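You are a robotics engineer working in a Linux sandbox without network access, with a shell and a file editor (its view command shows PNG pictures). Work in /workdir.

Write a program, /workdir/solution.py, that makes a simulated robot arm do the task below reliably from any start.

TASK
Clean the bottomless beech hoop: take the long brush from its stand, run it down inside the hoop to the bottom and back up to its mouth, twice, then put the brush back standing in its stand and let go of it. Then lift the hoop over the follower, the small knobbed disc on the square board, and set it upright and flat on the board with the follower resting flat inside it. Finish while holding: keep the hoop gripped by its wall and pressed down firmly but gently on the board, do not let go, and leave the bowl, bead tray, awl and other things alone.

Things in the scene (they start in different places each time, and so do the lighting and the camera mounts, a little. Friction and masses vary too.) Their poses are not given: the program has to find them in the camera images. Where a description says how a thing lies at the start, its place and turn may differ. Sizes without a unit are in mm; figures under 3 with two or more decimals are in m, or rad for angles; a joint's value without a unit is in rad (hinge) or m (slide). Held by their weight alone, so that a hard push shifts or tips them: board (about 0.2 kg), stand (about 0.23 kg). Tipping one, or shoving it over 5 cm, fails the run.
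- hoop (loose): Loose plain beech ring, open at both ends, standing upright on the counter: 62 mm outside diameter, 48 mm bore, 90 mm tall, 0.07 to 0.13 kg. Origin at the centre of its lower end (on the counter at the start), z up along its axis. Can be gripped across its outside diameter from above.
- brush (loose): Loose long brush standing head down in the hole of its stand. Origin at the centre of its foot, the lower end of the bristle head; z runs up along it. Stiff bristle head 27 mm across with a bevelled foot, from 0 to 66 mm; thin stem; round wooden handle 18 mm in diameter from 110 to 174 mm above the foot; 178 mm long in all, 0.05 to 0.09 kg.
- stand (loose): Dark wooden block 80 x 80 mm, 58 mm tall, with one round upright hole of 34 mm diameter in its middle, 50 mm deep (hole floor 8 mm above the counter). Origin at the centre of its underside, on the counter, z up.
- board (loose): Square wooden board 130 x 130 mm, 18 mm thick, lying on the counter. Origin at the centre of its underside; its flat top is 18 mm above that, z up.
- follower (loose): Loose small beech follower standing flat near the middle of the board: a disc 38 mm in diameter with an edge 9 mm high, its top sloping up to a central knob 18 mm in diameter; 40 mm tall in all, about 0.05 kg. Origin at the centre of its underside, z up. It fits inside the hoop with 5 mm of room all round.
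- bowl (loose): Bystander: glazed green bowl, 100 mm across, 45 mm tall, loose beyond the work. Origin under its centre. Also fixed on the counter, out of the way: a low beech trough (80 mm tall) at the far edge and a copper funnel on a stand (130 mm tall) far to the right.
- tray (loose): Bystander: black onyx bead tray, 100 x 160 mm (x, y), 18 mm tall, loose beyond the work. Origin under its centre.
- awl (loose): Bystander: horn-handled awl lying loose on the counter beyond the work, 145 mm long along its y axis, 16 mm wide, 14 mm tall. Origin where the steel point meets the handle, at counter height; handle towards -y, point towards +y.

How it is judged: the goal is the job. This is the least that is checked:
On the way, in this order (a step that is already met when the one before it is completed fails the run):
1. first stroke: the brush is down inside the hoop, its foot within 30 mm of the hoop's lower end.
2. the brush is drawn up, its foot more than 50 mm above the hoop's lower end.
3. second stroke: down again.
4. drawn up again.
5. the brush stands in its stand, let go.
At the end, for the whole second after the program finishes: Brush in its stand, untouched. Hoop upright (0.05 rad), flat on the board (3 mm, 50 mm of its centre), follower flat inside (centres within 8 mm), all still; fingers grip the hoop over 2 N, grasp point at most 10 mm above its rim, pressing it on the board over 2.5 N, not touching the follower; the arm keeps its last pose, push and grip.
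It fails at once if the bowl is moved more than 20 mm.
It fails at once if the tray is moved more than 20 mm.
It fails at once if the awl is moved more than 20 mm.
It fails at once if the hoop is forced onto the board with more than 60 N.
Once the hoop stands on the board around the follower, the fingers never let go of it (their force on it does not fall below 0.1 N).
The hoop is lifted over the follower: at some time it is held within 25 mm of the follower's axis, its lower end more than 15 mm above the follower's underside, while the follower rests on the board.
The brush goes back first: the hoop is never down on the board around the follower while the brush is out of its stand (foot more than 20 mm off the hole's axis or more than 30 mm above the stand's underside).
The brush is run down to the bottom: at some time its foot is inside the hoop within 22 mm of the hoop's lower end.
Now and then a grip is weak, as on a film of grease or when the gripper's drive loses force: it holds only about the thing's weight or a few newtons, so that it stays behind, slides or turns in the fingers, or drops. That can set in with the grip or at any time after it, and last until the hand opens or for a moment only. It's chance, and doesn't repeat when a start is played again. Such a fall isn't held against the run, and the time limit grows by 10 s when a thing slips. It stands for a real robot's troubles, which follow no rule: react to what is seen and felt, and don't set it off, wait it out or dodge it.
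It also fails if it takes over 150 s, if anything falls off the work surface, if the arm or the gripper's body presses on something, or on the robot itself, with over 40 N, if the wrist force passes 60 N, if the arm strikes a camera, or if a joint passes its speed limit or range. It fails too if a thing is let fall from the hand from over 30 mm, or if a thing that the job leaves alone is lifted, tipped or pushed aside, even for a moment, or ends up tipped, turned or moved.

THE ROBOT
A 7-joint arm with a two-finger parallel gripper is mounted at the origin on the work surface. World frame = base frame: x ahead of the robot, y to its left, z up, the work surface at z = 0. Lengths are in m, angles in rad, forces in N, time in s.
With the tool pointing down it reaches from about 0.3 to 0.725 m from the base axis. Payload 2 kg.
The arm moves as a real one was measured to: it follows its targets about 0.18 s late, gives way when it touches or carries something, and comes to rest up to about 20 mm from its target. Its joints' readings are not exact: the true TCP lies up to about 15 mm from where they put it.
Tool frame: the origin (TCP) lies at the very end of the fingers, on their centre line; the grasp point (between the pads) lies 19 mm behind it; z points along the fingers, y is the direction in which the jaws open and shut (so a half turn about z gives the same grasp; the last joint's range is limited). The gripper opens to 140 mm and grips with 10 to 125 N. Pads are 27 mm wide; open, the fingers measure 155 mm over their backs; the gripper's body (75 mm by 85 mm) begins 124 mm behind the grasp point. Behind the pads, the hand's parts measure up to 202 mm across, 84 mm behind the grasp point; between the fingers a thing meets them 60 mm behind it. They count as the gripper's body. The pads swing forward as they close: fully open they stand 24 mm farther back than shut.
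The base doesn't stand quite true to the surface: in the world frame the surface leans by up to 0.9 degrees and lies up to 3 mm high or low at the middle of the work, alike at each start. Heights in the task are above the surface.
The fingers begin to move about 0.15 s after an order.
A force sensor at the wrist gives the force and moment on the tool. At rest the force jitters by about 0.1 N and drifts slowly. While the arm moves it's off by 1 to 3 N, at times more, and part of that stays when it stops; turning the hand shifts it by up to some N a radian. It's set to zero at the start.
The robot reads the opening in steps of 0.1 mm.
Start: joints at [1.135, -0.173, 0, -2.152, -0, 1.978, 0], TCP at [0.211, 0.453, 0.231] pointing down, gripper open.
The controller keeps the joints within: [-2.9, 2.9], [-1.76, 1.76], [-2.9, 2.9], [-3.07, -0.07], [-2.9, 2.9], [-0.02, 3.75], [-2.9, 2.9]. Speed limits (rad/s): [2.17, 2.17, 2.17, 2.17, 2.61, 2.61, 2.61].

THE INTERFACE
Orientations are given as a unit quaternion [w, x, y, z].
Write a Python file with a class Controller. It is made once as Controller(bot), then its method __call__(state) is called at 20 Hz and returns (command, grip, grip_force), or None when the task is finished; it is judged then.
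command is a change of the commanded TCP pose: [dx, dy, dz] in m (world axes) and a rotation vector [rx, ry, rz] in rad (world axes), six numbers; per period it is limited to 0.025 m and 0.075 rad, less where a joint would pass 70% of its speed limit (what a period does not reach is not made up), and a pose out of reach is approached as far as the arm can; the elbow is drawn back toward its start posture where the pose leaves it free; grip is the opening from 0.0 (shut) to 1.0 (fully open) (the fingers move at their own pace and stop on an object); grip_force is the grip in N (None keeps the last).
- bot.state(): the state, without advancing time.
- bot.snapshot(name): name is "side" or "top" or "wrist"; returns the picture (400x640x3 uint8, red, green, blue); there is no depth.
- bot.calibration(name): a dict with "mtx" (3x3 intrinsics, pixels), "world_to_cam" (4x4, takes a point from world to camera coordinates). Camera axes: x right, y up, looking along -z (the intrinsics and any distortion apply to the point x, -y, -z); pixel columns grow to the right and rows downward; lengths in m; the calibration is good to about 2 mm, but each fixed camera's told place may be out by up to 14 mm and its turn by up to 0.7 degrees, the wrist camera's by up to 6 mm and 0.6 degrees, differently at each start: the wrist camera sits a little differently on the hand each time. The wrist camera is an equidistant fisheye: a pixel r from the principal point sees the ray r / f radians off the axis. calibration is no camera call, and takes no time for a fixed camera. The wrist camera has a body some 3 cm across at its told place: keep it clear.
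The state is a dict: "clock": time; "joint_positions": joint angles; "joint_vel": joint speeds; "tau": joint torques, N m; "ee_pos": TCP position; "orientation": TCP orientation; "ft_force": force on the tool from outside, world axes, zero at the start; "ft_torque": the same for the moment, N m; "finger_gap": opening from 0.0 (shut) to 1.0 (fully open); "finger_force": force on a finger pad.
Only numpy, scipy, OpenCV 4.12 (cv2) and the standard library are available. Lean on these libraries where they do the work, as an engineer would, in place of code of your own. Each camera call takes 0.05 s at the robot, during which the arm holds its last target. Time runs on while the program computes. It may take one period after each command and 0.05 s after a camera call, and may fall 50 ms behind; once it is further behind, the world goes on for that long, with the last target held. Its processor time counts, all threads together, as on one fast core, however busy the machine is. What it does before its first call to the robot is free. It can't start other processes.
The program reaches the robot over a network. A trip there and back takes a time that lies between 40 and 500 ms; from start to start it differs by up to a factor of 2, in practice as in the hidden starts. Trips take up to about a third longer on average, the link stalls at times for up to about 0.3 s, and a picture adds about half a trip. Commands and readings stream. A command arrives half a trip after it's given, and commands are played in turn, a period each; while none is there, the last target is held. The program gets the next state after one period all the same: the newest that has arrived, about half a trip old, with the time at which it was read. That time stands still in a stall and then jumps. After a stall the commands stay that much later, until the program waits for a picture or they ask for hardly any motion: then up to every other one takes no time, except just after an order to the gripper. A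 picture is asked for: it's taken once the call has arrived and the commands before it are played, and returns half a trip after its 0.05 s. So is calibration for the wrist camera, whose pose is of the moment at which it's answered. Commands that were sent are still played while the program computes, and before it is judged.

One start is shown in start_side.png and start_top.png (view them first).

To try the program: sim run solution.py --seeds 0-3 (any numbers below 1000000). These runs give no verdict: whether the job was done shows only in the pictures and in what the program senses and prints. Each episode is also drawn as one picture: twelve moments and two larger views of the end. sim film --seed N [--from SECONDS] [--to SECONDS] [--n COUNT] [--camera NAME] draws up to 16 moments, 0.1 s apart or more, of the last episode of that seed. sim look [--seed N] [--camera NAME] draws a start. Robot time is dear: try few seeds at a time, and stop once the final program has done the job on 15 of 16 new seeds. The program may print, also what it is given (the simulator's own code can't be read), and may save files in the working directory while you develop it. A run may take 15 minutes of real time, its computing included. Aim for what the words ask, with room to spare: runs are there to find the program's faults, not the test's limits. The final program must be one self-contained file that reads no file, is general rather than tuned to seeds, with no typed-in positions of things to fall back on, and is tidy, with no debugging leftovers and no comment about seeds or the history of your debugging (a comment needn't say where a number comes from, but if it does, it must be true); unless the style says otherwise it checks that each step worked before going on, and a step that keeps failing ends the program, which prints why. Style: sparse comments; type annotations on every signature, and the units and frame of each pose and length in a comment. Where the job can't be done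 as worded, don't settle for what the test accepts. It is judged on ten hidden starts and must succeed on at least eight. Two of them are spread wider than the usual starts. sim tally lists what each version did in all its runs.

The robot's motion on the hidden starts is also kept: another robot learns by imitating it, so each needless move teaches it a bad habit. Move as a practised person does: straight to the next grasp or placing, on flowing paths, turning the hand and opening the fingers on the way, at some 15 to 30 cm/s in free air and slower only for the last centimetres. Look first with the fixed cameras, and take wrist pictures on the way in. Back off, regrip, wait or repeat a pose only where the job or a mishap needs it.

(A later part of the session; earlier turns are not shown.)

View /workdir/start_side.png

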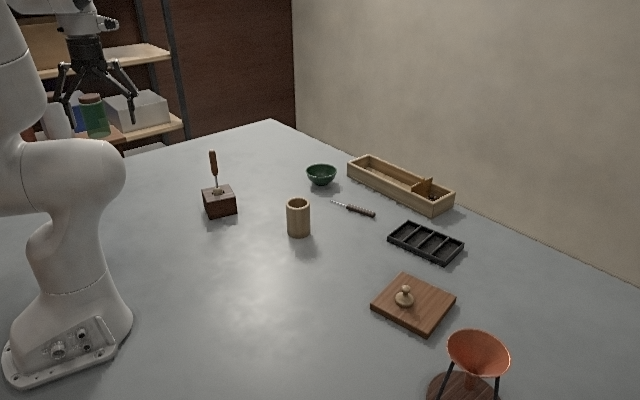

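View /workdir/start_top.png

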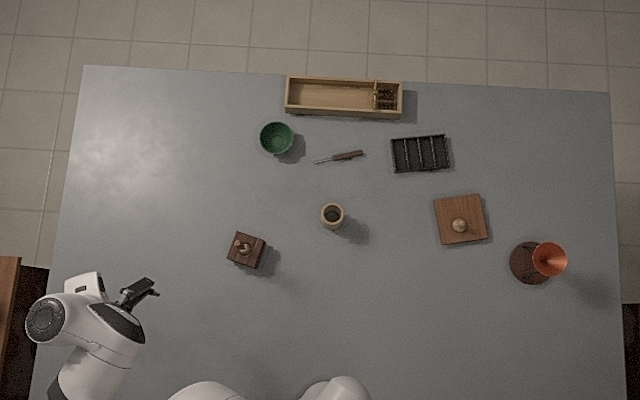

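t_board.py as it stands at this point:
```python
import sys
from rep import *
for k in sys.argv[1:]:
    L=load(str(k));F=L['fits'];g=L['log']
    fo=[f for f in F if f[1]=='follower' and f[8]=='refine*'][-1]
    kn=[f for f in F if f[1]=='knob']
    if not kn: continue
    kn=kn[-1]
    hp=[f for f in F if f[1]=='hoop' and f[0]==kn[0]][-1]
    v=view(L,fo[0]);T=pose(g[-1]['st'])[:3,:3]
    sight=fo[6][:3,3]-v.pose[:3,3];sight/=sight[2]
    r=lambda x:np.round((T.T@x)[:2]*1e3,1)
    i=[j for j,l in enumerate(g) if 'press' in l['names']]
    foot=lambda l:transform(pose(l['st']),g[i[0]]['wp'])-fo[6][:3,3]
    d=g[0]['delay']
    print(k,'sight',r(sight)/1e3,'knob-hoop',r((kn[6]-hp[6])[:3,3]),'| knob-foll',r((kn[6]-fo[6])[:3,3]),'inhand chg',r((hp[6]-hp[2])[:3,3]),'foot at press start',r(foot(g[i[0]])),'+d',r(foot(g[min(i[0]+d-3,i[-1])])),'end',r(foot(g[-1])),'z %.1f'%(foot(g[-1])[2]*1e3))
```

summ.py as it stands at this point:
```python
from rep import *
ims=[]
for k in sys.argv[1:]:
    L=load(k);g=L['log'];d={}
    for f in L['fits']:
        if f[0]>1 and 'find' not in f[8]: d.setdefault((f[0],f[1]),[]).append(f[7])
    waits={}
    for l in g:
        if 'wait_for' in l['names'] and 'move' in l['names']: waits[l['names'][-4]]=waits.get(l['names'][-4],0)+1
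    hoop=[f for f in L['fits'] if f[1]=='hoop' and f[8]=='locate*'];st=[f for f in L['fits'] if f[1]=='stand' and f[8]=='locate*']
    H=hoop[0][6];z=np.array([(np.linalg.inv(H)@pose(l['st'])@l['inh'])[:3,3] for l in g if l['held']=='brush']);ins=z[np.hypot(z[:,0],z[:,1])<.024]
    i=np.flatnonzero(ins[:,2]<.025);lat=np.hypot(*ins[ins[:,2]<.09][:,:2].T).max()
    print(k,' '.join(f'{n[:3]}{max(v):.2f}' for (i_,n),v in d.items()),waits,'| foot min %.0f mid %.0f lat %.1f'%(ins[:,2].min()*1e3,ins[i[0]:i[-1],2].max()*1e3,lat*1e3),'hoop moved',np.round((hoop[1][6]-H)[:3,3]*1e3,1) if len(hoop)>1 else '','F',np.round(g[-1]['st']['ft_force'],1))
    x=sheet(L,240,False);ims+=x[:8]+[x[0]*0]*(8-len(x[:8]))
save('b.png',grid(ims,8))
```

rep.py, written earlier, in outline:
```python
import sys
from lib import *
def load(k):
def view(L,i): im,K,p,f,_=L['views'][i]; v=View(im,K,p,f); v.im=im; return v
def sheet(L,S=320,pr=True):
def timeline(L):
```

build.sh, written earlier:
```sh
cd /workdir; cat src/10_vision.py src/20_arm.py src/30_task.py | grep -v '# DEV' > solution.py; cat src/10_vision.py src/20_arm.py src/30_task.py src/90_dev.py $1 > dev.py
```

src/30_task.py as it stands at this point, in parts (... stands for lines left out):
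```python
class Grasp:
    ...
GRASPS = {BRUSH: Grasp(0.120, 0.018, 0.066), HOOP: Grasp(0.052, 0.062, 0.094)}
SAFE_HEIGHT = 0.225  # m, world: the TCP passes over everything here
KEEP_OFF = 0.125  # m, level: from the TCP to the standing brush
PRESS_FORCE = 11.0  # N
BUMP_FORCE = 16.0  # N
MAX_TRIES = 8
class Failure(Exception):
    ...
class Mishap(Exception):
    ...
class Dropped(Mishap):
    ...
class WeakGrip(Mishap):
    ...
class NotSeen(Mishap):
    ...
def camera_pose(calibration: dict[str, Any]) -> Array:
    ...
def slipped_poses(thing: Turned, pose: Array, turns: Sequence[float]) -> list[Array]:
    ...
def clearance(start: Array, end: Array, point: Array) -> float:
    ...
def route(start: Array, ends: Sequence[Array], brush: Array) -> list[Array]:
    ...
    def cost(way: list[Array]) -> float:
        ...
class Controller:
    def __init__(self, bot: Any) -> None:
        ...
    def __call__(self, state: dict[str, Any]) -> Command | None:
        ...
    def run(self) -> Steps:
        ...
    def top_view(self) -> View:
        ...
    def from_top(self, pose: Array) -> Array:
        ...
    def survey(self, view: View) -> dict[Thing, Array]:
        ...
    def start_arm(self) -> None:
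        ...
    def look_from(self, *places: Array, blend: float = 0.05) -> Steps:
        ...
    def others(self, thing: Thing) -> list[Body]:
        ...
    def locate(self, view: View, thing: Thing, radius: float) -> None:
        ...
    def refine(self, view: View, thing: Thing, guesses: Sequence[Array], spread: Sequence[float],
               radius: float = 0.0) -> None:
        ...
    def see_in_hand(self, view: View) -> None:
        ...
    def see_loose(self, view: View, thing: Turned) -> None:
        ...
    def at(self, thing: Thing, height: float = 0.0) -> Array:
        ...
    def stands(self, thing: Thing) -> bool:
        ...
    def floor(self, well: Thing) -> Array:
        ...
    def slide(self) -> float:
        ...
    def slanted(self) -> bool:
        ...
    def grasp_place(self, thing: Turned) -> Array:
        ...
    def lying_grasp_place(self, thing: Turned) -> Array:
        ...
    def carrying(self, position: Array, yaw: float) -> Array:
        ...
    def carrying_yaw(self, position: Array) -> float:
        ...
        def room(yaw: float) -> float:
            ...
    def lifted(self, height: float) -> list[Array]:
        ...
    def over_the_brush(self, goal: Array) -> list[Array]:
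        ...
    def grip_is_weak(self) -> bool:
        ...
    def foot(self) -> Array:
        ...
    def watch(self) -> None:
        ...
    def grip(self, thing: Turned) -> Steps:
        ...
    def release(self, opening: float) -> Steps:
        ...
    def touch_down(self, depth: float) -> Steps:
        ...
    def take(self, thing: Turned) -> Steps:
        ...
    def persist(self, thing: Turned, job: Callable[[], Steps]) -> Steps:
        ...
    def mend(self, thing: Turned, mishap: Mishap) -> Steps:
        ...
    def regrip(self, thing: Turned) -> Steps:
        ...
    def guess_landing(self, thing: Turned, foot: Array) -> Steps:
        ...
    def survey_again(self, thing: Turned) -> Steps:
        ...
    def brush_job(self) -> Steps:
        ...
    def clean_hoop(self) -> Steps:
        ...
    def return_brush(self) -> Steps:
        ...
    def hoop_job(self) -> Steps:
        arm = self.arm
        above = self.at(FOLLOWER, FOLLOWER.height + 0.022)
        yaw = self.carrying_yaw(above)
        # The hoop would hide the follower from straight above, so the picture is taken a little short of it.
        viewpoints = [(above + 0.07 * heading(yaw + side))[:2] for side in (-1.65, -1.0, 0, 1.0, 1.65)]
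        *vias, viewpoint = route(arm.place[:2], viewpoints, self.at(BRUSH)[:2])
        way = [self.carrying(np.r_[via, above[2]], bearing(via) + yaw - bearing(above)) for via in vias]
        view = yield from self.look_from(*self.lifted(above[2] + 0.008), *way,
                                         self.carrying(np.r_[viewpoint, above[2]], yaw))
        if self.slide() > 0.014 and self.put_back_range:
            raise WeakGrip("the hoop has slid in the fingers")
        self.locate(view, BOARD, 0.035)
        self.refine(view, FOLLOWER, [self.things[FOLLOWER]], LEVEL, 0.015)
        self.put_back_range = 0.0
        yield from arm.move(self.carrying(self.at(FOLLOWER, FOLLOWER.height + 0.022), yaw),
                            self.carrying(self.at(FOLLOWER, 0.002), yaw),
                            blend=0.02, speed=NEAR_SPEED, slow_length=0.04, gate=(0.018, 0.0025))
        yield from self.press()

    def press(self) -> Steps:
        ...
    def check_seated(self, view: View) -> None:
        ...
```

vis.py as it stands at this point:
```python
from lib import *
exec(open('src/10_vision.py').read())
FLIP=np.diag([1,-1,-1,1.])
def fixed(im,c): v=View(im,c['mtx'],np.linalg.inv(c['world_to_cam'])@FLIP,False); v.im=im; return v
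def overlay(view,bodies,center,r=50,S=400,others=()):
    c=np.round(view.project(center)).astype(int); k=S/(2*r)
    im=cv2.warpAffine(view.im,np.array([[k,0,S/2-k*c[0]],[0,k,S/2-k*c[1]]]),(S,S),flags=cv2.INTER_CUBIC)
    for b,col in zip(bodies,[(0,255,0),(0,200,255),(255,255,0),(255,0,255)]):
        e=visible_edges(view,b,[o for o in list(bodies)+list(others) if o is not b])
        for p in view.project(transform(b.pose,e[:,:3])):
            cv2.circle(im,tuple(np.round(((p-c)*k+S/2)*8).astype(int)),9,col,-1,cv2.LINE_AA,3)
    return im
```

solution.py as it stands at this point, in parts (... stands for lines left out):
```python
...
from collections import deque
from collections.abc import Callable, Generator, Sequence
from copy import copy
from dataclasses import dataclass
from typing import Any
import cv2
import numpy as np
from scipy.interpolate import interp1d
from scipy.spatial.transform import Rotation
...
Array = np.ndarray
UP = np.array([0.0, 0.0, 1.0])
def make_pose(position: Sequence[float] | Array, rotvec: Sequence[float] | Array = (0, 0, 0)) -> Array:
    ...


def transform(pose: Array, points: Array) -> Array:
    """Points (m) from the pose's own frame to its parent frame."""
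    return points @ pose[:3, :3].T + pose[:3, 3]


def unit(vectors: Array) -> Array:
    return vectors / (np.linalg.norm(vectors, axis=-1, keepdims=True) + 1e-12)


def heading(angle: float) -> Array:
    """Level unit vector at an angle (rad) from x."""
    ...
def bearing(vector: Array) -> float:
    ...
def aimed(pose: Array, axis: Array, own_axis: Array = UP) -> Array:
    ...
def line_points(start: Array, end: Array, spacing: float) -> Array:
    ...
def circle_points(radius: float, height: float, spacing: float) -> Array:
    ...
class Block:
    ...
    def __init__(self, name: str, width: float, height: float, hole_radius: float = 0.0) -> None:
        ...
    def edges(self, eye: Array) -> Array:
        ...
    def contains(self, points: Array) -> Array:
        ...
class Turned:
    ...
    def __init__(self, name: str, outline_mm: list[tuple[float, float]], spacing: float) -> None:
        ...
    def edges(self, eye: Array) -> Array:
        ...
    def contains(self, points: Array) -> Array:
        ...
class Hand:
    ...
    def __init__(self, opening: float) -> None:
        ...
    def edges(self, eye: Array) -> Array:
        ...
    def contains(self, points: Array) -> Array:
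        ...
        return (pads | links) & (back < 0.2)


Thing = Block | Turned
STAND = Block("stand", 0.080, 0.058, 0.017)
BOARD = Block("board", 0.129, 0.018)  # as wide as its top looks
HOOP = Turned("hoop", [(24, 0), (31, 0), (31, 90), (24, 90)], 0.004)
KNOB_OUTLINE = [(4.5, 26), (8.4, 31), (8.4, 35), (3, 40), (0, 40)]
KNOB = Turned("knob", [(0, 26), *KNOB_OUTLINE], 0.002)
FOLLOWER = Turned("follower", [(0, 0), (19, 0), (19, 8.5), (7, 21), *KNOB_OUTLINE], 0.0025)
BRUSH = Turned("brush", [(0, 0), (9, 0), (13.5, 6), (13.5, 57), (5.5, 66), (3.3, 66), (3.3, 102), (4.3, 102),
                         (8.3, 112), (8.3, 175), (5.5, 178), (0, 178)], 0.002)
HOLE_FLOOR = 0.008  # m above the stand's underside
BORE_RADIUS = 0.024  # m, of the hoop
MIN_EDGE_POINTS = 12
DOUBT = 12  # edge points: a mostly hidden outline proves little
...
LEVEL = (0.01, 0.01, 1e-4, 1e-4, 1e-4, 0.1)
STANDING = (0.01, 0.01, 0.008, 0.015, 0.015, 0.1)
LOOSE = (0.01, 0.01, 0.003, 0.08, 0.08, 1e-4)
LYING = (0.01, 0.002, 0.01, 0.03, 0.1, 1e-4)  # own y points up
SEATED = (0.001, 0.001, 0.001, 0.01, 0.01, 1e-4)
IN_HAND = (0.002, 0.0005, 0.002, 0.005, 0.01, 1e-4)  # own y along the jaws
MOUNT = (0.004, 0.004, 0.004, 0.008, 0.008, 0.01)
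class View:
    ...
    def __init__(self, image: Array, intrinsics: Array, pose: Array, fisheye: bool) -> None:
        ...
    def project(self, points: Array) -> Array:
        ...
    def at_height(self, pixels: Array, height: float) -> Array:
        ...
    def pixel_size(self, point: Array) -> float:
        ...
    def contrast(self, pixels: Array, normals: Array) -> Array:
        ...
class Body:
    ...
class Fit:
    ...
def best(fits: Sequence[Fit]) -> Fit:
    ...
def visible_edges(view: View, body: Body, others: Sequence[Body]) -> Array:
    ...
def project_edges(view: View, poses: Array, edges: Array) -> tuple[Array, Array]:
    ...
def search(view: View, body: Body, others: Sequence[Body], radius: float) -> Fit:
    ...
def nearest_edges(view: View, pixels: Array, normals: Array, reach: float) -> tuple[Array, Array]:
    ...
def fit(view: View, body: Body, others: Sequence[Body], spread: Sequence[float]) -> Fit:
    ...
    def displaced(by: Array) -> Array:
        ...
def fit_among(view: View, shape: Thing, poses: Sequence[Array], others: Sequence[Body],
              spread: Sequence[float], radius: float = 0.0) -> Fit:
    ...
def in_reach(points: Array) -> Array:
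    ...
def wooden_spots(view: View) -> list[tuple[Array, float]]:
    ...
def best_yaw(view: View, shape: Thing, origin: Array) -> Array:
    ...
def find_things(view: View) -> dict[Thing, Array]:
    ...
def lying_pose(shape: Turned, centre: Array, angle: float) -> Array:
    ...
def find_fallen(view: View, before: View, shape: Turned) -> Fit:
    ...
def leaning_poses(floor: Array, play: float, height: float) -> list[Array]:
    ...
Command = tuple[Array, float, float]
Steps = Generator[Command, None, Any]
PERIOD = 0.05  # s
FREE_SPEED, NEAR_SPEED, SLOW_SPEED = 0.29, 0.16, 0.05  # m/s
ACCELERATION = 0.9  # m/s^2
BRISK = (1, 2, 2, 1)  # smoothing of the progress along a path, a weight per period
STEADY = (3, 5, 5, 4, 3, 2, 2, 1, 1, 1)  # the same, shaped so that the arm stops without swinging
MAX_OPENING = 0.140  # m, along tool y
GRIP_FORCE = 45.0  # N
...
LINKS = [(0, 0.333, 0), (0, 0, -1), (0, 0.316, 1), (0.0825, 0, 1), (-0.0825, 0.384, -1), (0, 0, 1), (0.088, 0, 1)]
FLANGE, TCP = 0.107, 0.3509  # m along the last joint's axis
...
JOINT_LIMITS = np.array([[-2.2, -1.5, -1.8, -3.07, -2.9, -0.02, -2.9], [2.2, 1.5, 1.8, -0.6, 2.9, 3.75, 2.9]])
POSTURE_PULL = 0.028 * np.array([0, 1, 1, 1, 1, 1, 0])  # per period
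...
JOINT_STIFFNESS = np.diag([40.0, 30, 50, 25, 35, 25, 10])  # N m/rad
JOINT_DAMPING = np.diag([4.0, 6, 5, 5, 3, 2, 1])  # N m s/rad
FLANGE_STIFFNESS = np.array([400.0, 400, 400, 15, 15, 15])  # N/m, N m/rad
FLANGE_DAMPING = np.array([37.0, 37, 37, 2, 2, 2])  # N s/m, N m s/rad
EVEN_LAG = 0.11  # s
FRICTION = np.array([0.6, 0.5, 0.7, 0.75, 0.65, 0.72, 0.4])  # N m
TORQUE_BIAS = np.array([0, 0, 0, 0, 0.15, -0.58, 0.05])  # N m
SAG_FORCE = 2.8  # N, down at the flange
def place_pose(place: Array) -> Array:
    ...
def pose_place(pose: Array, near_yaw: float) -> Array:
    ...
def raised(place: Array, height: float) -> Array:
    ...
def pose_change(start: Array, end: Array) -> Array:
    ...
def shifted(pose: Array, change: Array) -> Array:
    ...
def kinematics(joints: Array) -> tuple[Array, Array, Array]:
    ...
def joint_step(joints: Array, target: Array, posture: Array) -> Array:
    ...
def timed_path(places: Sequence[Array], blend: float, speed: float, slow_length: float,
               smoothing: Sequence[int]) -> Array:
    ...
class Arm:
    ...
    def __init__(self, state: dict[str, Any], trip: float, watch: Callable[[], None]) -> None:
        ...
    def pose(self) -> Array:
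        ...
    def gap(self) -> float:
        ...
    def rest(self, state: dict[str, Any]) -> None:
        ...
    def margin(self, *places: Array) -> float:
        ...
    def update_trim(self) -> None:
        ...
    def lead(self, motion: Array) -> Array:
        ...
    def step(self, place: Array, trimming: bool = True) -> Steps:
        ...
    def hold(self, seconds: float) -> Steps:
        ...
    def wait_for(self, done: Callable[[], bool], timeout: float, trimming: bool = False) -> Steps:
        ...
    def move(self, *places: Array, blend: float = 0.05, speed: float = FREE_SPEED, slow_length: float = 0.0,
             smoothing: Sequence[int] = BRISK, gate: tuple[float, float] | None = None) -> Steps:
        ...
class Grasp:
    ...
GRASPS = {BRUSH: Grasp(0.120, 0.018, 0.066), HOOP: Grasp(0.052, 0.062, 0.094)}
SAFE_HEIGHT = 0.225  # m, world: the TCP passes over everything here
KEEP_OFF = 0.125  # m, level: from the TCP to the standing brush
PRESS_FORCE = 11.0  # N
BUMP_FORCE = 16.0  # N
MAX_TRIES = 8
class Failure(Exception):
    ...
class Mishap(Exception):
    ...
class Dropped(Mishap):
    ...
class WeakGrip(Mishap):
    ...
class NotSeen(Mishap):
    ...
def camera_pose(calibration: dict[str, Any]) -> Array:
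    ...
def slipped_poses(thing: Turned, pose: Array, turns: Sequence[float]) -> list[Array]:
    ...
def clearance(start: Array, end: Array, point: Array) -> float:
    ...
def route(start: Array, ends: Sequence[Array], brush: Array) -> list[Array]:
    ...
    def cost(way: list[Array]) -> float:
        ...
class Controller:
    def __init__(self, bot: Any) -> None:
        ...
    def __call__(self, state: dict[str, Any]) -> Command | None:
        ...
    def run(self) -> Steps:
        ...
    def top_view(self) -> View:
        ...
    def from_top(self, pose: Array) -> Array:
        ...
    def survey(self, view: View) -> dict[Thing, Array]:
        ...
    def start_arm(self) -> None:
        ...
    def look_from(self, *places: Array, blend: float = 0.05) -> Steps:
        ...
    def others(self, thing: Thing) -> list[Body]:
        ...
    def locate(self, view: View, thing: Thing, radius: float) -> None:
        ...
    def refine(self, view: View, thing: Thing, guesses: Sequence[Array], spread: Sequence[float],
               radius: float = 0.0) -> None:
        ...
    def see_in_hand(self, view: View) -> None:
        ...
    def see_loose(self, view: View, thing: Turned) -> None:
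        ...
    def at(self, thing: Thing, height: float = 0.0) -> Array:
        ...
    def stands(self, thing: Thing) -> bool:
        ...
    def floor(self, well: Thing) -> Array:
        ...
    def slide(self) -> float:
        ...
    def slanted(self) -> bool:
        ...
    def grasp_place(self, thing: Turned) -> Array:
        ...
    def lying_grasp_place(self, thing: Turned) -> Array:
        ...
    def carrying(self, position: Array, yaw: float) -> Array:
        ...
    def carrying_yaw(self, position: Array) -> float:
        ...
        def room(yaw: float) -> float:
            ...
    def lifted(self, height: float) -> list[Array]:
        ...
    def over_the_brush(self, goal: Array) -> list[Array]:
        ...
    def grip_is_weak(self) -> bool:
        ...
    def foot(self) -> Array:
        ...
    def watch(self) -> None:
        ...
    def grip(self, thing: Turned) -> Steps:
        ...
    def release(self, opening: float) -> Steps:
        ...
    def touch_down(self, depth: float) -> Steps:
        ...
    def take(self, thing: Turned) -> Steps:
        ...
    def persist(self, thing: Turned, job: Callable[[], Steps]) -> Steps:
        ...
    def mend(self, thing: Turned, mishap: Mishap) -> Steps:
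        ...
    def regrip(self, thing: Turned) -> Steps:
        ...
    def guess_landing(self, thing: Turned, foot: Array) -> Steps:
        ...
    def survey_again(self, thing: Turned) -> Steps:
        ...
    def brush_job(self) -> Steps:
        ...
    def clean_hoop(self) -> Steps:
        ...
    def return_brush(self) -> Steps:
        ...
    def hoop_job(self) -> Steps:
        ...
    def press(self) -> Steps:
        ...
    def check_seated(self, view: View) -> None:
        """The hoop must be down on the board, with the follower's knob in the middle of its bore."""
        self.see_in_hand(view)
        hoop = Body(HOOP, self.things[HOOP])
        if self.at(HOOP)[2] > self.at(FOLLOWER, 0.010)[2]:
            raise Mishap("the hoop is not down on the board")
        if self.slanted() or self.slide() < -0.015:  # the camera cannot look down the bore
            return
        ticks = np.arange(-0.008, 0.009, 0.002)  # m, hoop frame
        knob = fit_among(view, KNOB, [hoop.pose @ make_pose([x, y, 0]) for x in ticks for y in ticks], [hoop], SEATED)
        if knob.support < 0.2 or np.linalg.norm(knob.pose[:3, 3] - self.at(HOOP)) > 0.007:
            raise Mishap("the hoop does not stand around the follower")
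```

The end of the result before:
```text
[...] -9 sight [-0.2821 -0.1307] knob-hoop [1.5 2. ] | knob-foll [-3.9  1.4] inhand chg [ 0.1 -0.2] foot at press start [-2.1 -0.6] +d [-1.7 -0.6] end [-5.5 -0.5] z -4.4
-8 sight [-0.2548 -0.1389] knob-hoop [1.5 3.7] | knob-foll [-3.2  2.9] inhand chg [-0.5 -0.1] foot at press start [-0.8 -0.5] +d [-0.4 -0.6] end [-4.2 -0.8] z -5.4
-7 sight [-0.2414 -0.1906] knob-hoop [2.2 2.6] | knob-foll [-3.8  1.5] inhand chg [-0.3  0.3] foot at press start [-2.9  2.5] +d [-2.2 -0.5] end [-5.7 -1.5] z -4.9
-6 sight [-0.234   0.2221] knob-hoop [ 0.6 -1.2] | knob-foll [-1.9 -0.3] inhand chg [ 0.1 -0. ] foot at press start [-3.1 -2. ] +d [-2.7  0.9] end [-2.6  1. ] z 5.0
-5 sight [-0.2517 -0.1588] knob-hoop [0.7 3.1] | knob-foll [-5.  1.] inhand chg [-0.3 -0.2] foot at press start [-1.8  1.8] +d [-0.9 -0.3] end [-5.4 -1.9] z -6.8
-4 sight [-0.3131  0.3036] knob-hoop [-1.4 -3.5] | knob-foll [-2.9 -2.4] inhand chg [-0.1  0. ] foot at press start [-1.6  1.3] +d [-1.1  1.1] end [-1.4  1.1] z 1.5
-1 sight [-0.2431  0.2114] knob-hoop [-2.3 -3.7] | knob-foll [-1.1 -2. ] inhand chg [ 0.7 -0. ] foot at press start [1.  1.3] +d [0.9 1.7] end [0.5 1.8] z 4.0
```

```bash
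cd /workdir && python3 - <<'E'
def sub(f,a,b):
    s=open(f).read(); assert s.count(a)==1,(a,s.count(a)); open(f,'w').write(s.replace(a,b))
T='src/30_task.py'
sub(T,'''        yield from arm.move(self.carrying(self.at(FOLLOWER, FOLLOWER.height + 0.022), yaw),
                            self.carrying(self.at(FOLLOWER, 0.002), yaw),
                            blend=0.02, speed=NEAR_SPEED, slow_length=0.04, gate=(0.018, 0.0025))
''','''        beyond = 0.002 * heading(bearing(self.at(FOLLOWER) - self.foot()))  # m, world: the hoop tends to land short
        over, down = (self.carrying(self.at(FOLLOWER, height) + beyond, yaw)
                      for height in (FOLLOWER.height + 0.022, 0.002))
        yield from arm.move(over, down, blend=0.02, speed=NEAR_SPEED, slow_length=0.04, gate=(0.018, 0.0025))
''')
E
sh build.sh; sim run dev.py --seeds 30-33 | grep -v drawn; python3 t_board.py -4 -3 -2 -1; python3 summ.py -4 -3 -2 -1
```

```text
seed 30: ran (34.21 s, 0.13 s of it while the program computed)
  peaks (forces smoothed over 0.04 s; joint_speed as a share of its limit): {'wrist_N': 7.32, 'joint_speed': 0.43}
  printed:
    end: knob 0.37 [ 1.8  0.5 -0. ] gap -0.0038 tilt 0.8
    Done: the hoop is held on the board with 7.8 N.
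    log 2960.956
seed 31: ran (42.69 s, 0.26 s of it while the program computed)
  peaks (forces smoothed over 0.04 s; joint_speed as a share of its limit): {'wrist_N': 11.05, 'joint_speed': 0.28}
  printed:
    end: knob 0.30 [-0.4  8.1  0. ] gap 0.0025 tilt 0.9
    35.2 s: the hoop does not stand around the follower.
    end: knob 0.34 [-0.9  3.8  0.1] gap -0.0004 tilt 1.0
    Done: the hoop is held on the board with 10.5 N.
    log 2971.581
seed 32: ran (34.8 s, 0.16 s of it while the program computed)
  peaks (forces smoothed over 0.04 s; joint_speed as a share of its limit): {'wrist_N': 11.35, 'joint_speed': 0.26}
  printed:
    end: knob 0.44 [-0.8  0.8  0.3] gap -0.0004 tilt 0.2
    Done: the hoop is held on the board with 11.7 N.
    log 2966.904
seed 33: ran (32.69 s, 0.08 s of it while the program computed)
  peaks (forces smoothed over 0.04 s; joint_speed as a share of its limit): {'wrist_N': 11.03, 'joint_speed': 0.26}
  printed:
    end: knob 0.46 [-0.6  1.   0. ] gap 0.0036 tilt 1.1
    Done: the hoop is held on the board with 12.2 N.
    log 2956.925
4 run
-4 sight [-0.2181  0.2308] knob-hoop [-0.5 -1.1] | knob-foll [-1.1 -1.5] inhand chg [0.1 0.1] foot at press start [-1. -3.] +d [-0.6 -0.8] end [-0.6 -0.5] z 3.5
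-3 sight [-0.1503 -0.0967] knob-hoop [ 1.9 -0. ] | knob-foll [-4.5  0.2] inhand chg [-0.   0.1] foot at press start [-3.5  2.1] +d [-2.7  0.6] end [-6.3  0.1] z -4.5
-2 sight [-0.2561 -0.1653] knob-hoop [-1.  -0.3] | knob-foll [-4.   1.1] inhand chg [-0.3  0.1] foot at press start [-0.9  1.2] +d [-0.6  2. ] end [-2.7  1.2] z -1.6
-1 sight [-0.2423 -0.1432] knob-hoop [-1.5 -3.6] | knob-foll [-4.7  1.3] inhand chg [-0.1  0.1] foot at press start [-6.3 -0.7] +d [-5.4  1.2] end [-3.2  4.8] z -1.4
-4 sta0.69 bru0.56 bru0.58 hoo0.57 bru0.59 sta0.72 hoo0.65 hoo0.63 boa0.70 fol0.45 hoo0.58 kno0.46 {'hoop_job': 2} | foot min 7 mid 87 lat 4.1 hoop moved [-2.3 -0.5 -0.8] F [-0.1  0.2 10.9]
-3 sta0.64 bru0.53 bru0.57 hoo0.65 bru0.59 sta0.69 hoo0.65 hoo0.56 boa0.81 fol0.52 hoo0.46 kno0.37 {'take': 1, 'return_brush': 5} | foot min 8 mid 88 lat 4.2 hoop moved [-1.1  1.5 -3.1] F [-0.5  0.2  6.8]
-2 sta0.62 bru0.52 bru0.54 hoo0.69 bru0.60 sta0.66 hoo0.64 hoo0.53 boa0.74 fol0.51 hoo0.59 kno0.44 {'return_brush': 7} | foot min 9 mid 88 lat 3.8 hoop moved [-1.9  0.4  2.1] F [-1.5  2.  11. ]
-1 sta0.60 bru0.59 bru0.57 hoo0.66 bru0.63 sta0.64 hoo0.68 hoo0.58 boa0.73 fol0.49 hoo0.58 kno0.30 hoo0.56 boa0.70 fol0.46 hoo0.59 kno0.34 {} | foot min 14 mid 89 lat 4.0 hoop moved [-0.   1.4 -0.5] F [-1.2 -1.2  9.5]
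```

```bash
cd /workdir && python3 rep.py -1 | tail -14; python3 - <<'E'
from rep import *
L=load('-1');g=L['log']
ims=[]
for kn in [f for f in L['fits'] if f[1]=='knob']:
    hp=[f for f in L['fits'] if f[1]=='hoop' and f[0]==kn[0]][-1];v=view(L,kn[0])
    c=transform(hp[6],np.array([0,0,.06]))
    ims+=[overlay(v,[],c,45,450,[]),overlay(v,[Body(HOOP,hp[6]),Body(KNOB,kn[6])],c,45,450,[])]
save('b.png',grid(ims,4))
fo=[f for f in L['fits'] if f[1]=='follower' and f[8]=='refine*'][0]
for l in g:
    if 'hoop_job' in l['names'] and l['st']['clock']>31.5 and round(l['st']['clock']*20)%3==0: print('%.2f'%l['st']['clock'],l['names'][3:5],np.round((transform(pose(l['st']),l['wp'])-fo[6][:3,3])*1e3,1),np.round((transform(place_pose(l['place']),l['wp'])-fo[6][:3,3])*1e3,1),np.round(l['st']['ft_force'],1),np.round(l['trim']*1e3,1))
E
```

View /workdir/pics/b.png

```text
 v 3 locate* hoop shift [-0.6 -1.7  4.7] rot [-1.9 -0.5  0. ] sup 0.66 at [ 559.7 -414.7    8.3]
 v 4 see_in_hand brush shift [-0.3  0.4  0.2] rot [0.1 0.1 0. ] sup 0.63 at [583.7 139.8  92.5]
 v 4 locate* stand shift [0.4 0.3 1.7] rot [-0.5 -0.2  0.2] sup 0.64 at [587.3 140.2   5.3]
 v 5 locate* hoop shift [-0.  -0.3 -0.5] rot [-0.3  0.   0.2] sup 0.68 at [ 559.7 -413.3    7.8]
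 v 6 see_in_hand hoop shift [-0.1  0.4  4. ] rot [ 0.  -0.1 -0. ] sup 0.58 at [ 540.9 -135.9   86.1]
 v 6 locate* board shift [0.6 0.1 0.2] rot [ 0.1 -0.6  0.3] sup 0.73 at [522.  -59.1   3.8]
 v 6 refine* follower shift [-1.3  0.8  0. ] rot [ 0. -0. -0.] sup 0.49 at [506.5 -78.3  21.8]
 v 7 see_in_hand hoop shift [-0.  -0.2  1.1] rot [ 0.  -0.1 -0. ] sup 0.58 at [502.1 -76.7  24.3]
 v 7 check_seated* knob shift [-1.5  7.9  0.1] rot [0.  0.1 0. ] sup 0.30 at [501.7 -68.7  24.3]
 v 8 see_in_hand hoop shift [ 0.1  0.2 -0.3] rot [ 0.1 -0.2  0. ] sup 0.56 at [511.5  -7.4  84.5]
 v 8 locate* board shift [1.4 0.5 3. ] rot [-0.1 -0.5  0.2] sup 0.70 at [525.  -56.9   6.8]
 v 8 refine* follower shift [-0.5 -0.7  0. ] rot [-0.  0.  0.] sup 0.46 at [509.  -76.8  24.8]
 v 9 see_in_hand hoop shift [-0.1 -0.1  0.2] rot [-0.1  0.1  0. ] sup 0.59 at [505.1 -81.2  24.5]
 v 9 check_seated* knob shift [-1.5  3.6  0.2] rot [0.1 0.1 0. ] sup 0.34 at [504.2 -77.4  24.6]
31.82 ['move', 'step'] [ 34.5 -57.5  64.4] [ 32.6 -54.1  65.6] [ 0.  -1.4 -0.6] [-1.5 -0.5  1.2]
31.97 ['move', 'step'] [ 34.5 -57.5  64.4] [ 23.6 -39.4  64.6] [ 0.2 -1.5 -0.6] [-1.5 -0.5  1.5]
32.11 ['move', 'step'] [ 34.5 -57.5  64.4] [ 11.4 -19.5  63.4] [ 0.1 -1.4 -0.8] [-1.5 -0.5  1.6]
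32.38 ['move', 'step'] [ 34.5 -57.4  64.4] [-1.6  1.9 47.5] [ 0.  -1.3 -0.8] [-1.5 -0.5  1.7]
32.42 ['move', 'step'] [ 34.5 -57.4  64.4] [-1.8  2.2 42.8] [ 0.1 -1.4 -0.6] [-1.5 -0.5  1.7]
32.57 ['move', 'step'] [ 33.1 -55.5  63.8] [-1.6  2.1 34.1] [ 0.9 -2.3 -0.6] [-1.4 -0.5  1.9]
32.67 ['move', 'step'] [ 28.9 -48.1  62.7] [-1.5  2.1 29.2] [ 0.8 -1.3  0.1] [-1.5 -0.2  2.1]
32.73 ['move', 'step'] [ 26.  -42.7  62.3] [-1.5  2.  26.8] [ 0.2 -2.3 -1. ] [-1.5 -0.2  2.1]
32.87 ['move', 'step'] [ 15.4 -23.5  61.5] [-1.4  1.9 19.5] [-0.6 -1.6 -0.3] [-1.5 -0.2  2.1]
33.01 ['move', 'step'] [ 5.1 -5.1 59.3] [-1.2  1.9 12.2] [-0.1 -1.2 -0.5] [-1.5 -0.2  2.1]
33.16 ['move', 'step'] [-0.4  3.6 48.7] [-1.1  1.8  5.5] [ 0.4 -0.2 -2.4] [-1.5 -0.2  2.1]
33.30 ['move', 'step'] [-3.8  3.8 38.8] [-1.1  1.7  2.2] [ 0.5 -1.8 -2. ] [-1.5 -0.2  2.1]
33.58 ['press', 'hold'] [-3.2  2.5 29. ] [-1.1  1.7  2. ] [ 0.3 -0.5 -0.6] [-1.5 -0.2  2.1]
33.61 ['press', 'hold'] [-3.1  2.3 27.5] [-1.1  1.7  2. ] [-0.  -1.5 -0.4] [-1.5 -0.2  2.1]
33.76 ['press', 'hold'] [-3.1  1.4 20.3] [-1.1  1.7  2. ] [ 0.2 -1.5 -1.4] [-1.5 -0.2  2.1]
33.88 ['press', 'hold'] [-3.1  1.1 14.4] [-1.1  1.7  2. ] [ 0.2 -1.7 -1.4] [-1.5 -0.2  2.1]
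33.92 ['press', 'hold'] [-3.1  1.1 11.9] [-1.1  1.7  2. ] [ 0.5 -1.6 -0.5] [-1.5 -0.2  2.1]
34.19 ['press', 'hold'] [-3.4  1.4  2.9] [-1.1  1.7  2. ] [ 0.4 -1.2 -0.1] [-1.5 -0.2  2.1]
35.25 ['look_from', 'move'] [-4.4  1.5  2.5] [-1.2  1.6  5.2] [-1.  -0.8 11. ] [ 0.7 -0.1  1. ]
35.40 ['look_from', 'move'] [-4.4  1.5  2.5] [-1.4  1.7 16.6] [-1.1 -0.8 11.1] [ 1.  -0.1  1.6]
35.53 ['look_from', 'move'] [-4.4  1.5  2.5] [-1.5  1.9 23.1] [-0.9 -0.7 11.2] [ 1.1 -0.2  1.7]
35.67 ['look_from', 'move'] [-4.4  1.5  2.5] [-1.4  6.8 45.5] [-1.1 -0.7 11.2] [ 1.2 -0.2  2. ]
35.73 ['look_from', 'move'] [-4.4  1.5  2.5] [-1.2 11.2 52.5] [-1.1 -0.7 11.2] [ 1.3 -0.2  2. ]
35.98 ['look_from', 'move'] [-3.2  1.3  3.3] [ 2.1 50.1 64.3] [-0.3 -0.9 -0.7] [ 1.  -0.2  2.1]
36.14 ['look_from', 'move'] [-1.   1.1  5.7] [ 3.4 64.1 62.7] [ 0.  -0.3 -1.5] [ 0.6 -0.1  1.6]
36.30 ['look_from', 'move'] [ 0.2  0.9 15.5] [ 3.9 69.3 62.1] [-0.6 -1.6 -2.3] [0.4 0.1 1.4]
36.46 ['look_from', 'move'] [ 1.6  4.3 36.9] [ 4.  70.5 62. ] [ 0.4 -2.1 -1.5] [-0.3 -0.   1.6]
36.61 ['look_from', 'hold'] [ 3.8 18.7 58.8] [ 4.  70.5 62. ] [-0.6 -1.1 -0.5] [-0.3 -0.   1.6]
37.65 ['move', 'step'] [ 5.  70.9 62.7] [ 4.2 70.4 61.7] [ 0.2 -1.3 -1.1] [-0.4 -0.   1.5]
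37.80 ['move', 'step'] [ 5.  70.9 62.7] [ 3.8 63.  62.1] [ 0.  -1.3 -1. ] [-0.5 -0.   1.2]
37.95 ['move', 'step'] [ 5.  70.9 62.7] [ 2.9 42.3 63. ] [ 0.2 -1.3 -1. ] [-0.6 -0.   1.1]
38.09 ['move', 'step'] [ 5.  70.9 62.7] [ 1.9 19.3 64.1] [ 0.2 -1.4 -1.1] [-0.6 -0.   1.1]
38.25 ['move', 'step'] [ 5.  70.9 62.7] [ 1.4  2.4 56.9] [ 0.1 -1.3 -1.1] [-0.7 -0.   1. ]
38.40 ['move', 'step'] [ 4.9 70.7 62.5] [ 1.6 -0.4 42.7] [ 0.4 -1.5 -0.8] [-0.7 -0.   1. ]
38.72 ['move', 'step'] [ 3.6 49.9 61.9] [ 2.  -0.5 22.7] [-0.2 -0.4 -0.6] [-0.6 -0.2  1.2]
38.98 ['move', 'step'] [ 0.9  9.8 61.7] [ 2.3 -0.5 10.6] [ 0.5 -3.   0.3] [-0.6 -0.2  1.2]
39.02 ['move', 'step'] [ 0.9  3.6 60.3] [ 2.3 -0.5  8.6] [ 0.3 -2.6 -0.6] [-0.6 -0.2  1.2]
39.13 ['move', 'step'] [ 0.7 -4.  53.3] [ 2.4 -0.5  5.9] [-1.  -1.9 -1.3] [-0.6 -0.2  1.2]
39.43 ['press', 'hold'] [-0.1 -4.5 31.1] [ 2.4 -0.5  5.1] [-0.1 -1.6 -0.2] [-0.6 -0.2  1.2]
39.60 ['press', 'hold'] [ 0.5 -4.4 23.5] [ 2.4 -0.5  5.1] [ 0.2 -1.4 -0.5] [-0.6 -0.2  1.2]
39.75 ['press', 'hold'] [ 0.9 -4.1 16.9] [ 2.4 -0.5  5.1] [-0.5 -1.3 -0.3] [-0.6 -0.2  1.2]
39.88 ['press', 'hold'] [ 1.  -3.8 11.3] [ 2.4 -0.5  5.1] [-0.3 -1.3  0.6] [-0.6 -0.2  1.2]
39.92 ['press', 'hold'] [ 1.1 -3.7  9.5] [ 2.4 -0.5  5.1] [-0.7 -1.5 -1.3] [-0.6 -0.2  1.2]
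40.07 ['press', 'hold'] [ 0.8 -3.3  5.7] [ 2.4 -0.5  5.1] [ 0.2 -1.3 -0.9] [-0.6 -0.2  1.2]
```

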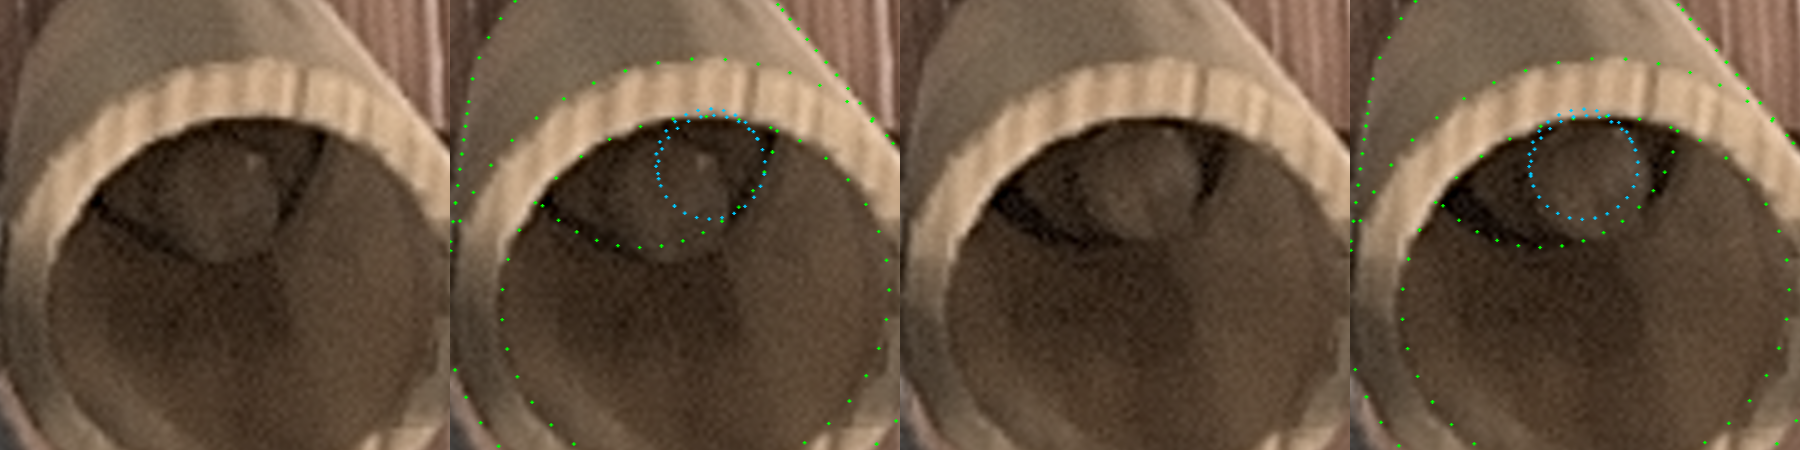

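```bash
cd /workdir && cat > t_knob.py <<'E'
from rep import *
import time
RIM=Turned("rim",[(24,0),(31,0),(31,90),(22,90),(22,75),(24,75)],0.004)
ims=[]
fs=sorted(glob.glob('data/run_*'))
for k in range(-24,0):
    L=load(str(k))
    for kn in [f for f in L['fits'] if f[1]=='knob'][:2]:
        hp=[f for f in L['fits'] if f[1]=='hoop' and f[0]==kn[0]][-1];v=view(L,kn[0]);H=hp[6]
        if hp[7]<.3 or v.pose[2,2]>-.7: continue
        ticks=np.arange(-.008,.009,.002);G=[H@make_pose([x,y,0]) for x in ticks for y in ticks]
        # bore only
        m=np.zeros(v.im.shape[:2],np.uint8)
        cv2.fillConvexPoly(m,np.round(v.project(transform(H,circle_points(.0225,.09,.002)[:,:3]))).astype(np.int32),1)
        im=v.im.astype(np.float32);mean=im[m>0].mean(0)
        w=cv2.inpaint(v.im,(cv2.dilate(m,np.ones((15,15),np.uint8))-m),2,cv2.INPAINT_TELEA)
        v2=View(np.clip(w*(110/mean.mean()),0,255),v.intrinsics,v.pose,True)
        out=[]
        rs=[fit_among(v,KNOB,G,[Body(HOOP,H)],SEATED),fit_among(v,KNOB,G,[Body(RIM,H)],SEATED),fit_among(v,FOLLOWER,G,[Body(RIM,H)],SEATED),fit_among(v2,KNOB,G,[Body(RIM,H)],SEATED),fit_among(v2,FOLLOWER,G,[Body(RIM,H)],SEATED)]
        print(len(ims),k,' | '.join('%.2f %5.1f %5.1f'%(r.support,*((np.linalg.inv(H)@r.pose)[:2,3]*1e3)) for r in rs))
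        v.im=np.clip(v.im*2.0,0,255).astype(np.uint8)
        ims.append(overlay(v,[Body(KNOB,rs[1].pose)],transform(H,np.array([0,0,.05])),30,270,[]))
save('b.png',grid(ims,7))
E
python3 t_knob.py
```

View /workdir/pics/b.png

```text
0 -23 0.45  -3.3   2.4 | 0.51  -3.8   2.5 | 0.39  -3.9   3.0 | 0.54  -3.8   2.5 | 0.41  -4.0   2.3
1 -22 0.36  -2.1   2.2 | 0.37  -2.3   2.1 | 0.28  -3.7   1.8 | 0.39  -2.2   2.1 | 0.32  -3.7   1.7
2 -21 0.44  -3.9   2.6 | 0.46  -3.9   2.5 | 0.30  -3.9   2.6 | 0.46  -3.9   2.6 | 0.34  -3.9   2.5
3 -21 0.43  -4.3   1.5 | 0.46  -4.3   1.5 | 0.31  -4.3   1.6 | 0.48  -4.3   1.6 | 0.35  -6.2   0.0
4 -19 0.40  -0.6   2.0 | 0.34  -0.5   2.0 | 0.39   1.3   2.6 | 0.36  -0.1   2.2 | 0.43   2.0   3.1
5 -18 0.42  -3.8  -0.4 | 0.45  -3.8  -0.4 | 0.30   1.9   2.3 | 0.42  -3.8  -0.4 | 0.34  -4.4  -1.2
6 -17 0.38  -2.4   0.8 | 0.38  -2.5   0.7 | 0.34  -3.8   0.3 | 0.36  -2.5   0.7 | 0.38  -3.7   0.9
7 -16 0.34  -1.9   1.2 | 0.26  -2.0   1.6 | 0.21  -0.5   3.5 | 0.30  -2.1   1.6 | 0.27  -0.5   3.3
8 -15 0.39   3.2  -0.5 | 0.40   2.6  -0.5 | 0.36   3.6  -0.3 | 0.42   2.4  -1.0 | 0.41   3.5  -0.4
9 -14 0.42   3.6  -2.2 | 0.42   3.6  -2.2 | 0.42   2.4  -3.4 | 0.42   3.6  -2.6 | 0.43   2.4  -3.4
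10 -13 0.42   1.5  -2.0 | 0.37   1.5  -2.0 | 0.36   2.9  -1.7 | 0.43   3.5  -0.8 | 0.46   3.9  -1.0
11 -12 0.42   1.5  -3.7 | 0.39   2.6  -3.6 | 0.41   2.9  -3.5 | 0.39   4.1  -1.9 | 0.48   4.4  -2.1
12 -11 0.46   2.2  -2.6 | 0.46   2.2  -2.6 | 0.47   2.2  -2.7 | 0.47   2.1  -2.7 | 0.50   4.8  -2.6
13 -10 0.47   0.6   1.2 | 0.42   0.2   0.5 | 0.44   0.9   1.3 | 0.38   0.6   1.1 | 0.47  -0.8   0.4
14 -9 0.41   0.7  -3.1 | 0.35   1.7  -3.5 | 0.34   3.5  -3.1 | 0.36   3.8  -1.1 | 0.37   3.5  -3.6
15 -8 0.47  -1.4   3.5 | 0.47  -1.5   2.9 | 0.56  -1.4   3.4 | 0.47  -1.5   2.8 | 0.56  -1.6   3.0
16 -5 0.33  -2.3   3.7 | 0.35  -2.4   3.7 | 0.41  -3.1   3.3 | 0.36  -2.3   3.7 | 0.44  -3.1   3.4
17 -4 0.46  -0.5   1.1 | 0.50   0.3   1.5 | 0.46  -2.3  -0.1 | 0.52  -0.2   1.5 | 0.46   0.6   2.2
18 -3 0.37   1.9   0.0 | 0.38   2.2   0.9 | 0.38   5.2   0.2 | 0.39   2.2   0.3 | 0.42   5.2   0.2
19 -2 0.44  -1.0   0.3 | 0.40  -0.5   0.3 | 0.48  -0.5   0.2 | 0.38   1.6   3.3 | 0.49  -0.5   0.2
20 -1 0.30  -1.5   7.9 | 0.35   3.6   2.0 | 0.38   5.3   1.9 | 0.38   3.5   2.0 | 0.42   4.2   1.4
21 -1 0.34  -1.5   3.6 | 0.32   1.9   5.8 | 0.40   0.8   3.9 | 0.31   1.9   5.9 | 0.40   0.9   3.9
```

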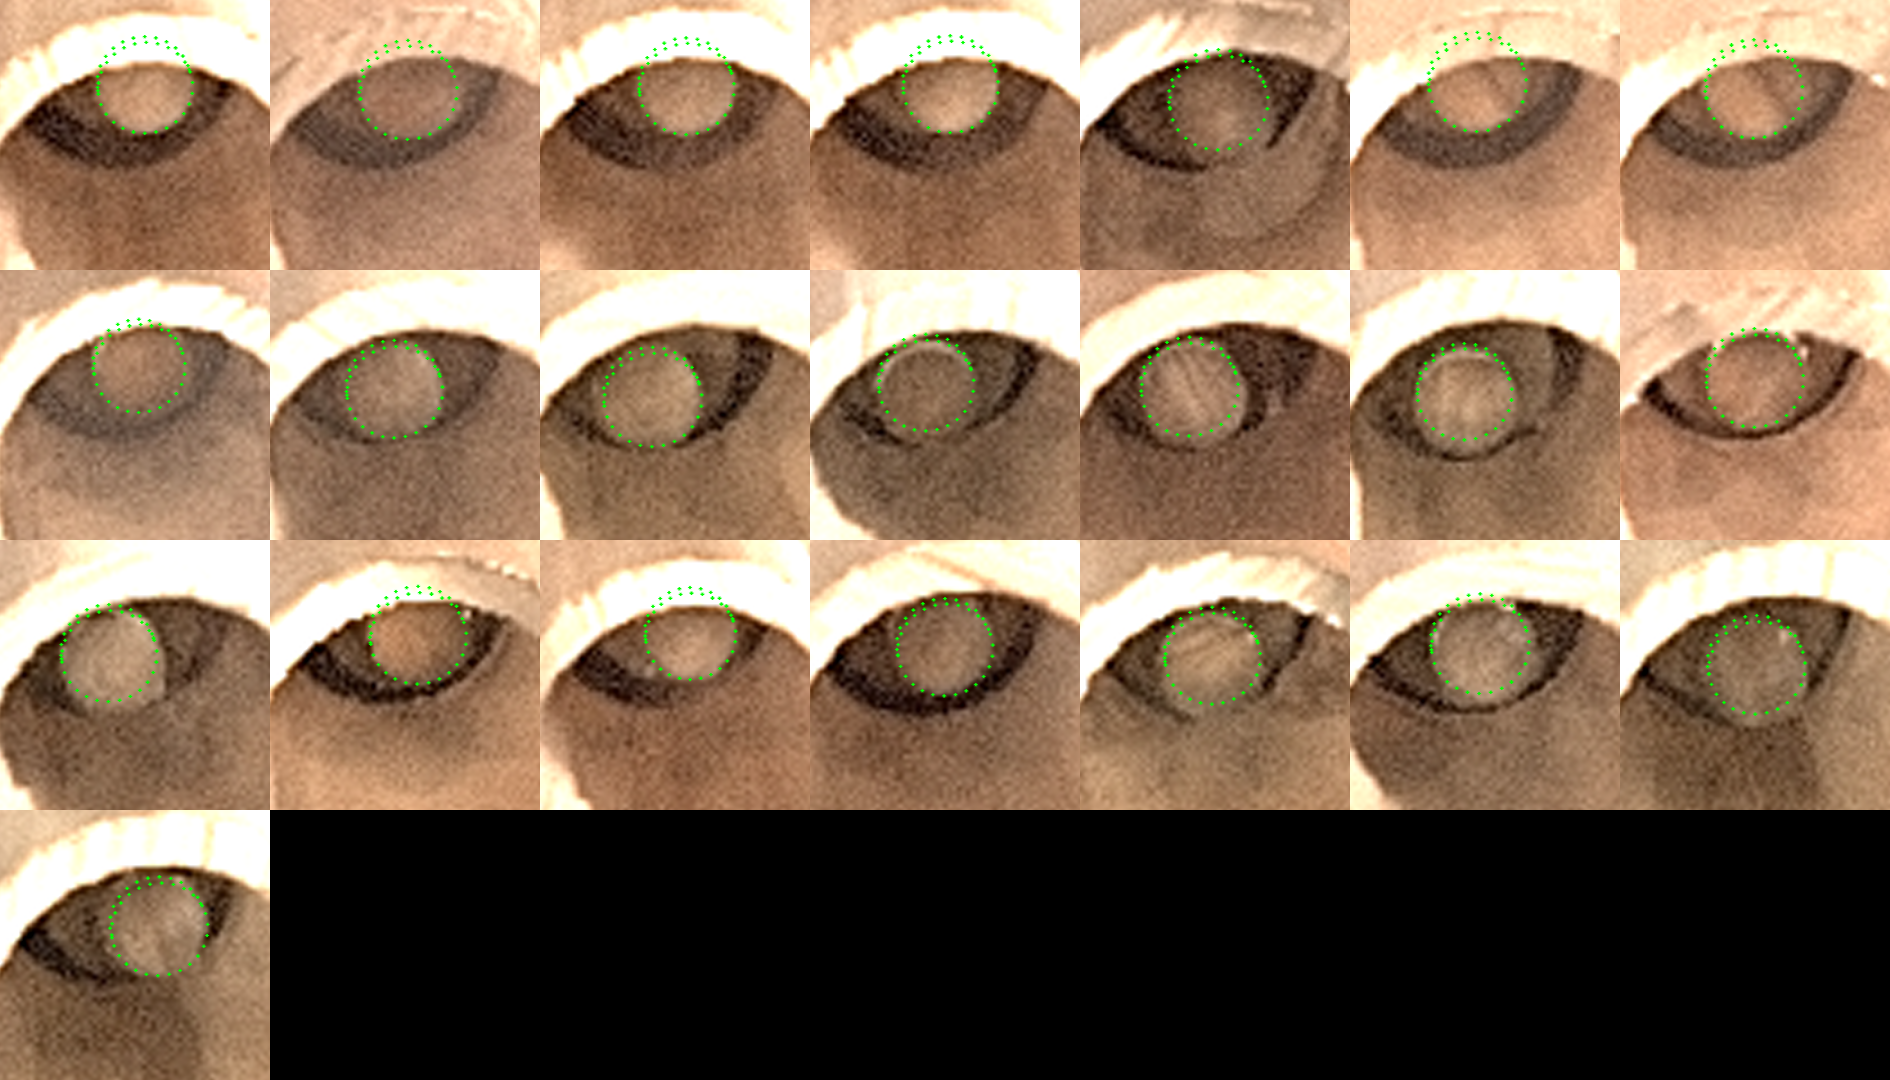

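```bash
cd /workdir && python3 - <<'E'
def sub(f,a,b):
    s=open(f).read(); assert s.count(a)==1,(a,s.count(a)); open(f,'w').write(s.replace(a,b))
V,T='src/10_vision.py','src/30_task.py'
sub(V,'''KNOB_OUTLINE =''','''# The hoop with a lip, which keeps its rim from being taken for an edge of what is inside.
LIPPED_HOOP = Turned("hoop", [(24, 0), (31, 0), (31, 90), (22, 90), (22, 75), (24, 75)], 0.004)
KNOB_OUTLINE =''')
sub(T,"        hoop = Body(HOOP, self.things[HOOP])\n","        hoop = Body(LIPPED_HOOP, self.things[HOOP])\n")
sub(T,"self.at(HOOP)) > 0.007:","self.at(HOOP)) > 0.0075:")
sub(T,"self.at(FOLLOWER, 0.010)[2]:","self.at(FOLLOWER, 0.009)[2]:")
sub(T,"beyond = 0.002 *","beyond = 0.0015 *")
sub(T,"slow_length=0.04, gate=(0.018","slow_length=0.05, gate=(0.018")
sub(V,'''def unit(vectors: Array) -> Array:''','''def unit(vectors: Array) -> Array:''')
E
sh build.sh; awk 'length>120{print FILENAME": "FNR}' solution.py; grep -n 'print\|DEV\|seed\|open(' solution.py; python3 -m pyflakes solution.py 2>&1 | head; python3 - <<'E'
import ast,re
s=open('/workdir/solution.py').read();t=ast.parse(s)
for n in ast.walk(t):
    if isinstance(n,ast.FunctionDef):
        if n.returns is None or any(a.annotation is None and a.arg!='self' for a in n.args.args+([n.args.vararg] if n.args.vararg else [])): print('unannotated',n.name)
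        if len(re.findall(r'\b'+n.name+r'\b',s))<2: print('unused',n.name)
        if not ast.get_docstring(n): print('nodoc',n.name,[a.arg for a in n.args.args])
for n in set(re.findall(r'\b[A-Z_]{3,}\b',s)):
    if len(re.findall(r'\b'+n+r'\b',s))<2: print('once',n)
E
```

```text
734:            print(f"Giving up: {failure}.")
1058:                print(f"{self.arm.state['clock']:.1f} s: {mishap}.")
1218:        print(f"Done: the hoop is held on the board with {force:.1f} N.")
nodoc unit ['vectors']
nodoc line_points ['start', 'end', 'spacing']
nodoc circle_points ['radius', 'height', 'spacing']
nodoc best ['fits']
nodoc __init__ ['self', 'name', 'width', 'height', 'hole_radius']
nodoc edges ['self', 'eye']
nodoc contains ['self', 'points']
nodoc __init__ ['self', 'name', 'outline_mm', 'spacing']
nodoc edges ['self', 'eye']
nodoc contains ['self', 'points']
nodoc __init__ ['self', 'opening']
nodoc edges ['self', 'eye']
nodoc contains ['self', 'points']
nodoc __init__ ['self', 'image', 'intrinsics', 'pose', 'fisheye']
nodoc displaced ['by']
nodoc __init__ ['self', 'state', 'trip', 'watch']
nodoc hold ['self', 'seconds']
nodoc cost ['way']
nodoc __init__ ['self', 'bot']
unused __call__
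nodoc __call__ ['self', 'state']
nodoc run ['self']
nodoc top_view ['self']
nodoc survey ['self', 'view']
nodoc stands ['self', 'thing']
nodoc grip_is_weak ['self']
nodoc grip ['self', 'thing']
nodoc take ['self', 'thing']
nodoc mend ['self', 'thing', 'mishap']
nodoc brush_job ['self']
nodoc return_brush ['self']
nodoc hoop_job ['self']
nodoc room ['yaw']
once INTER_LINEAR
once MORPH_OPEN
once MORPH_CLOSE
once CHAIN_APPROX_SIMPLE
once BORDER_REPLICATE
once RETR_LIST
once FILLED
```

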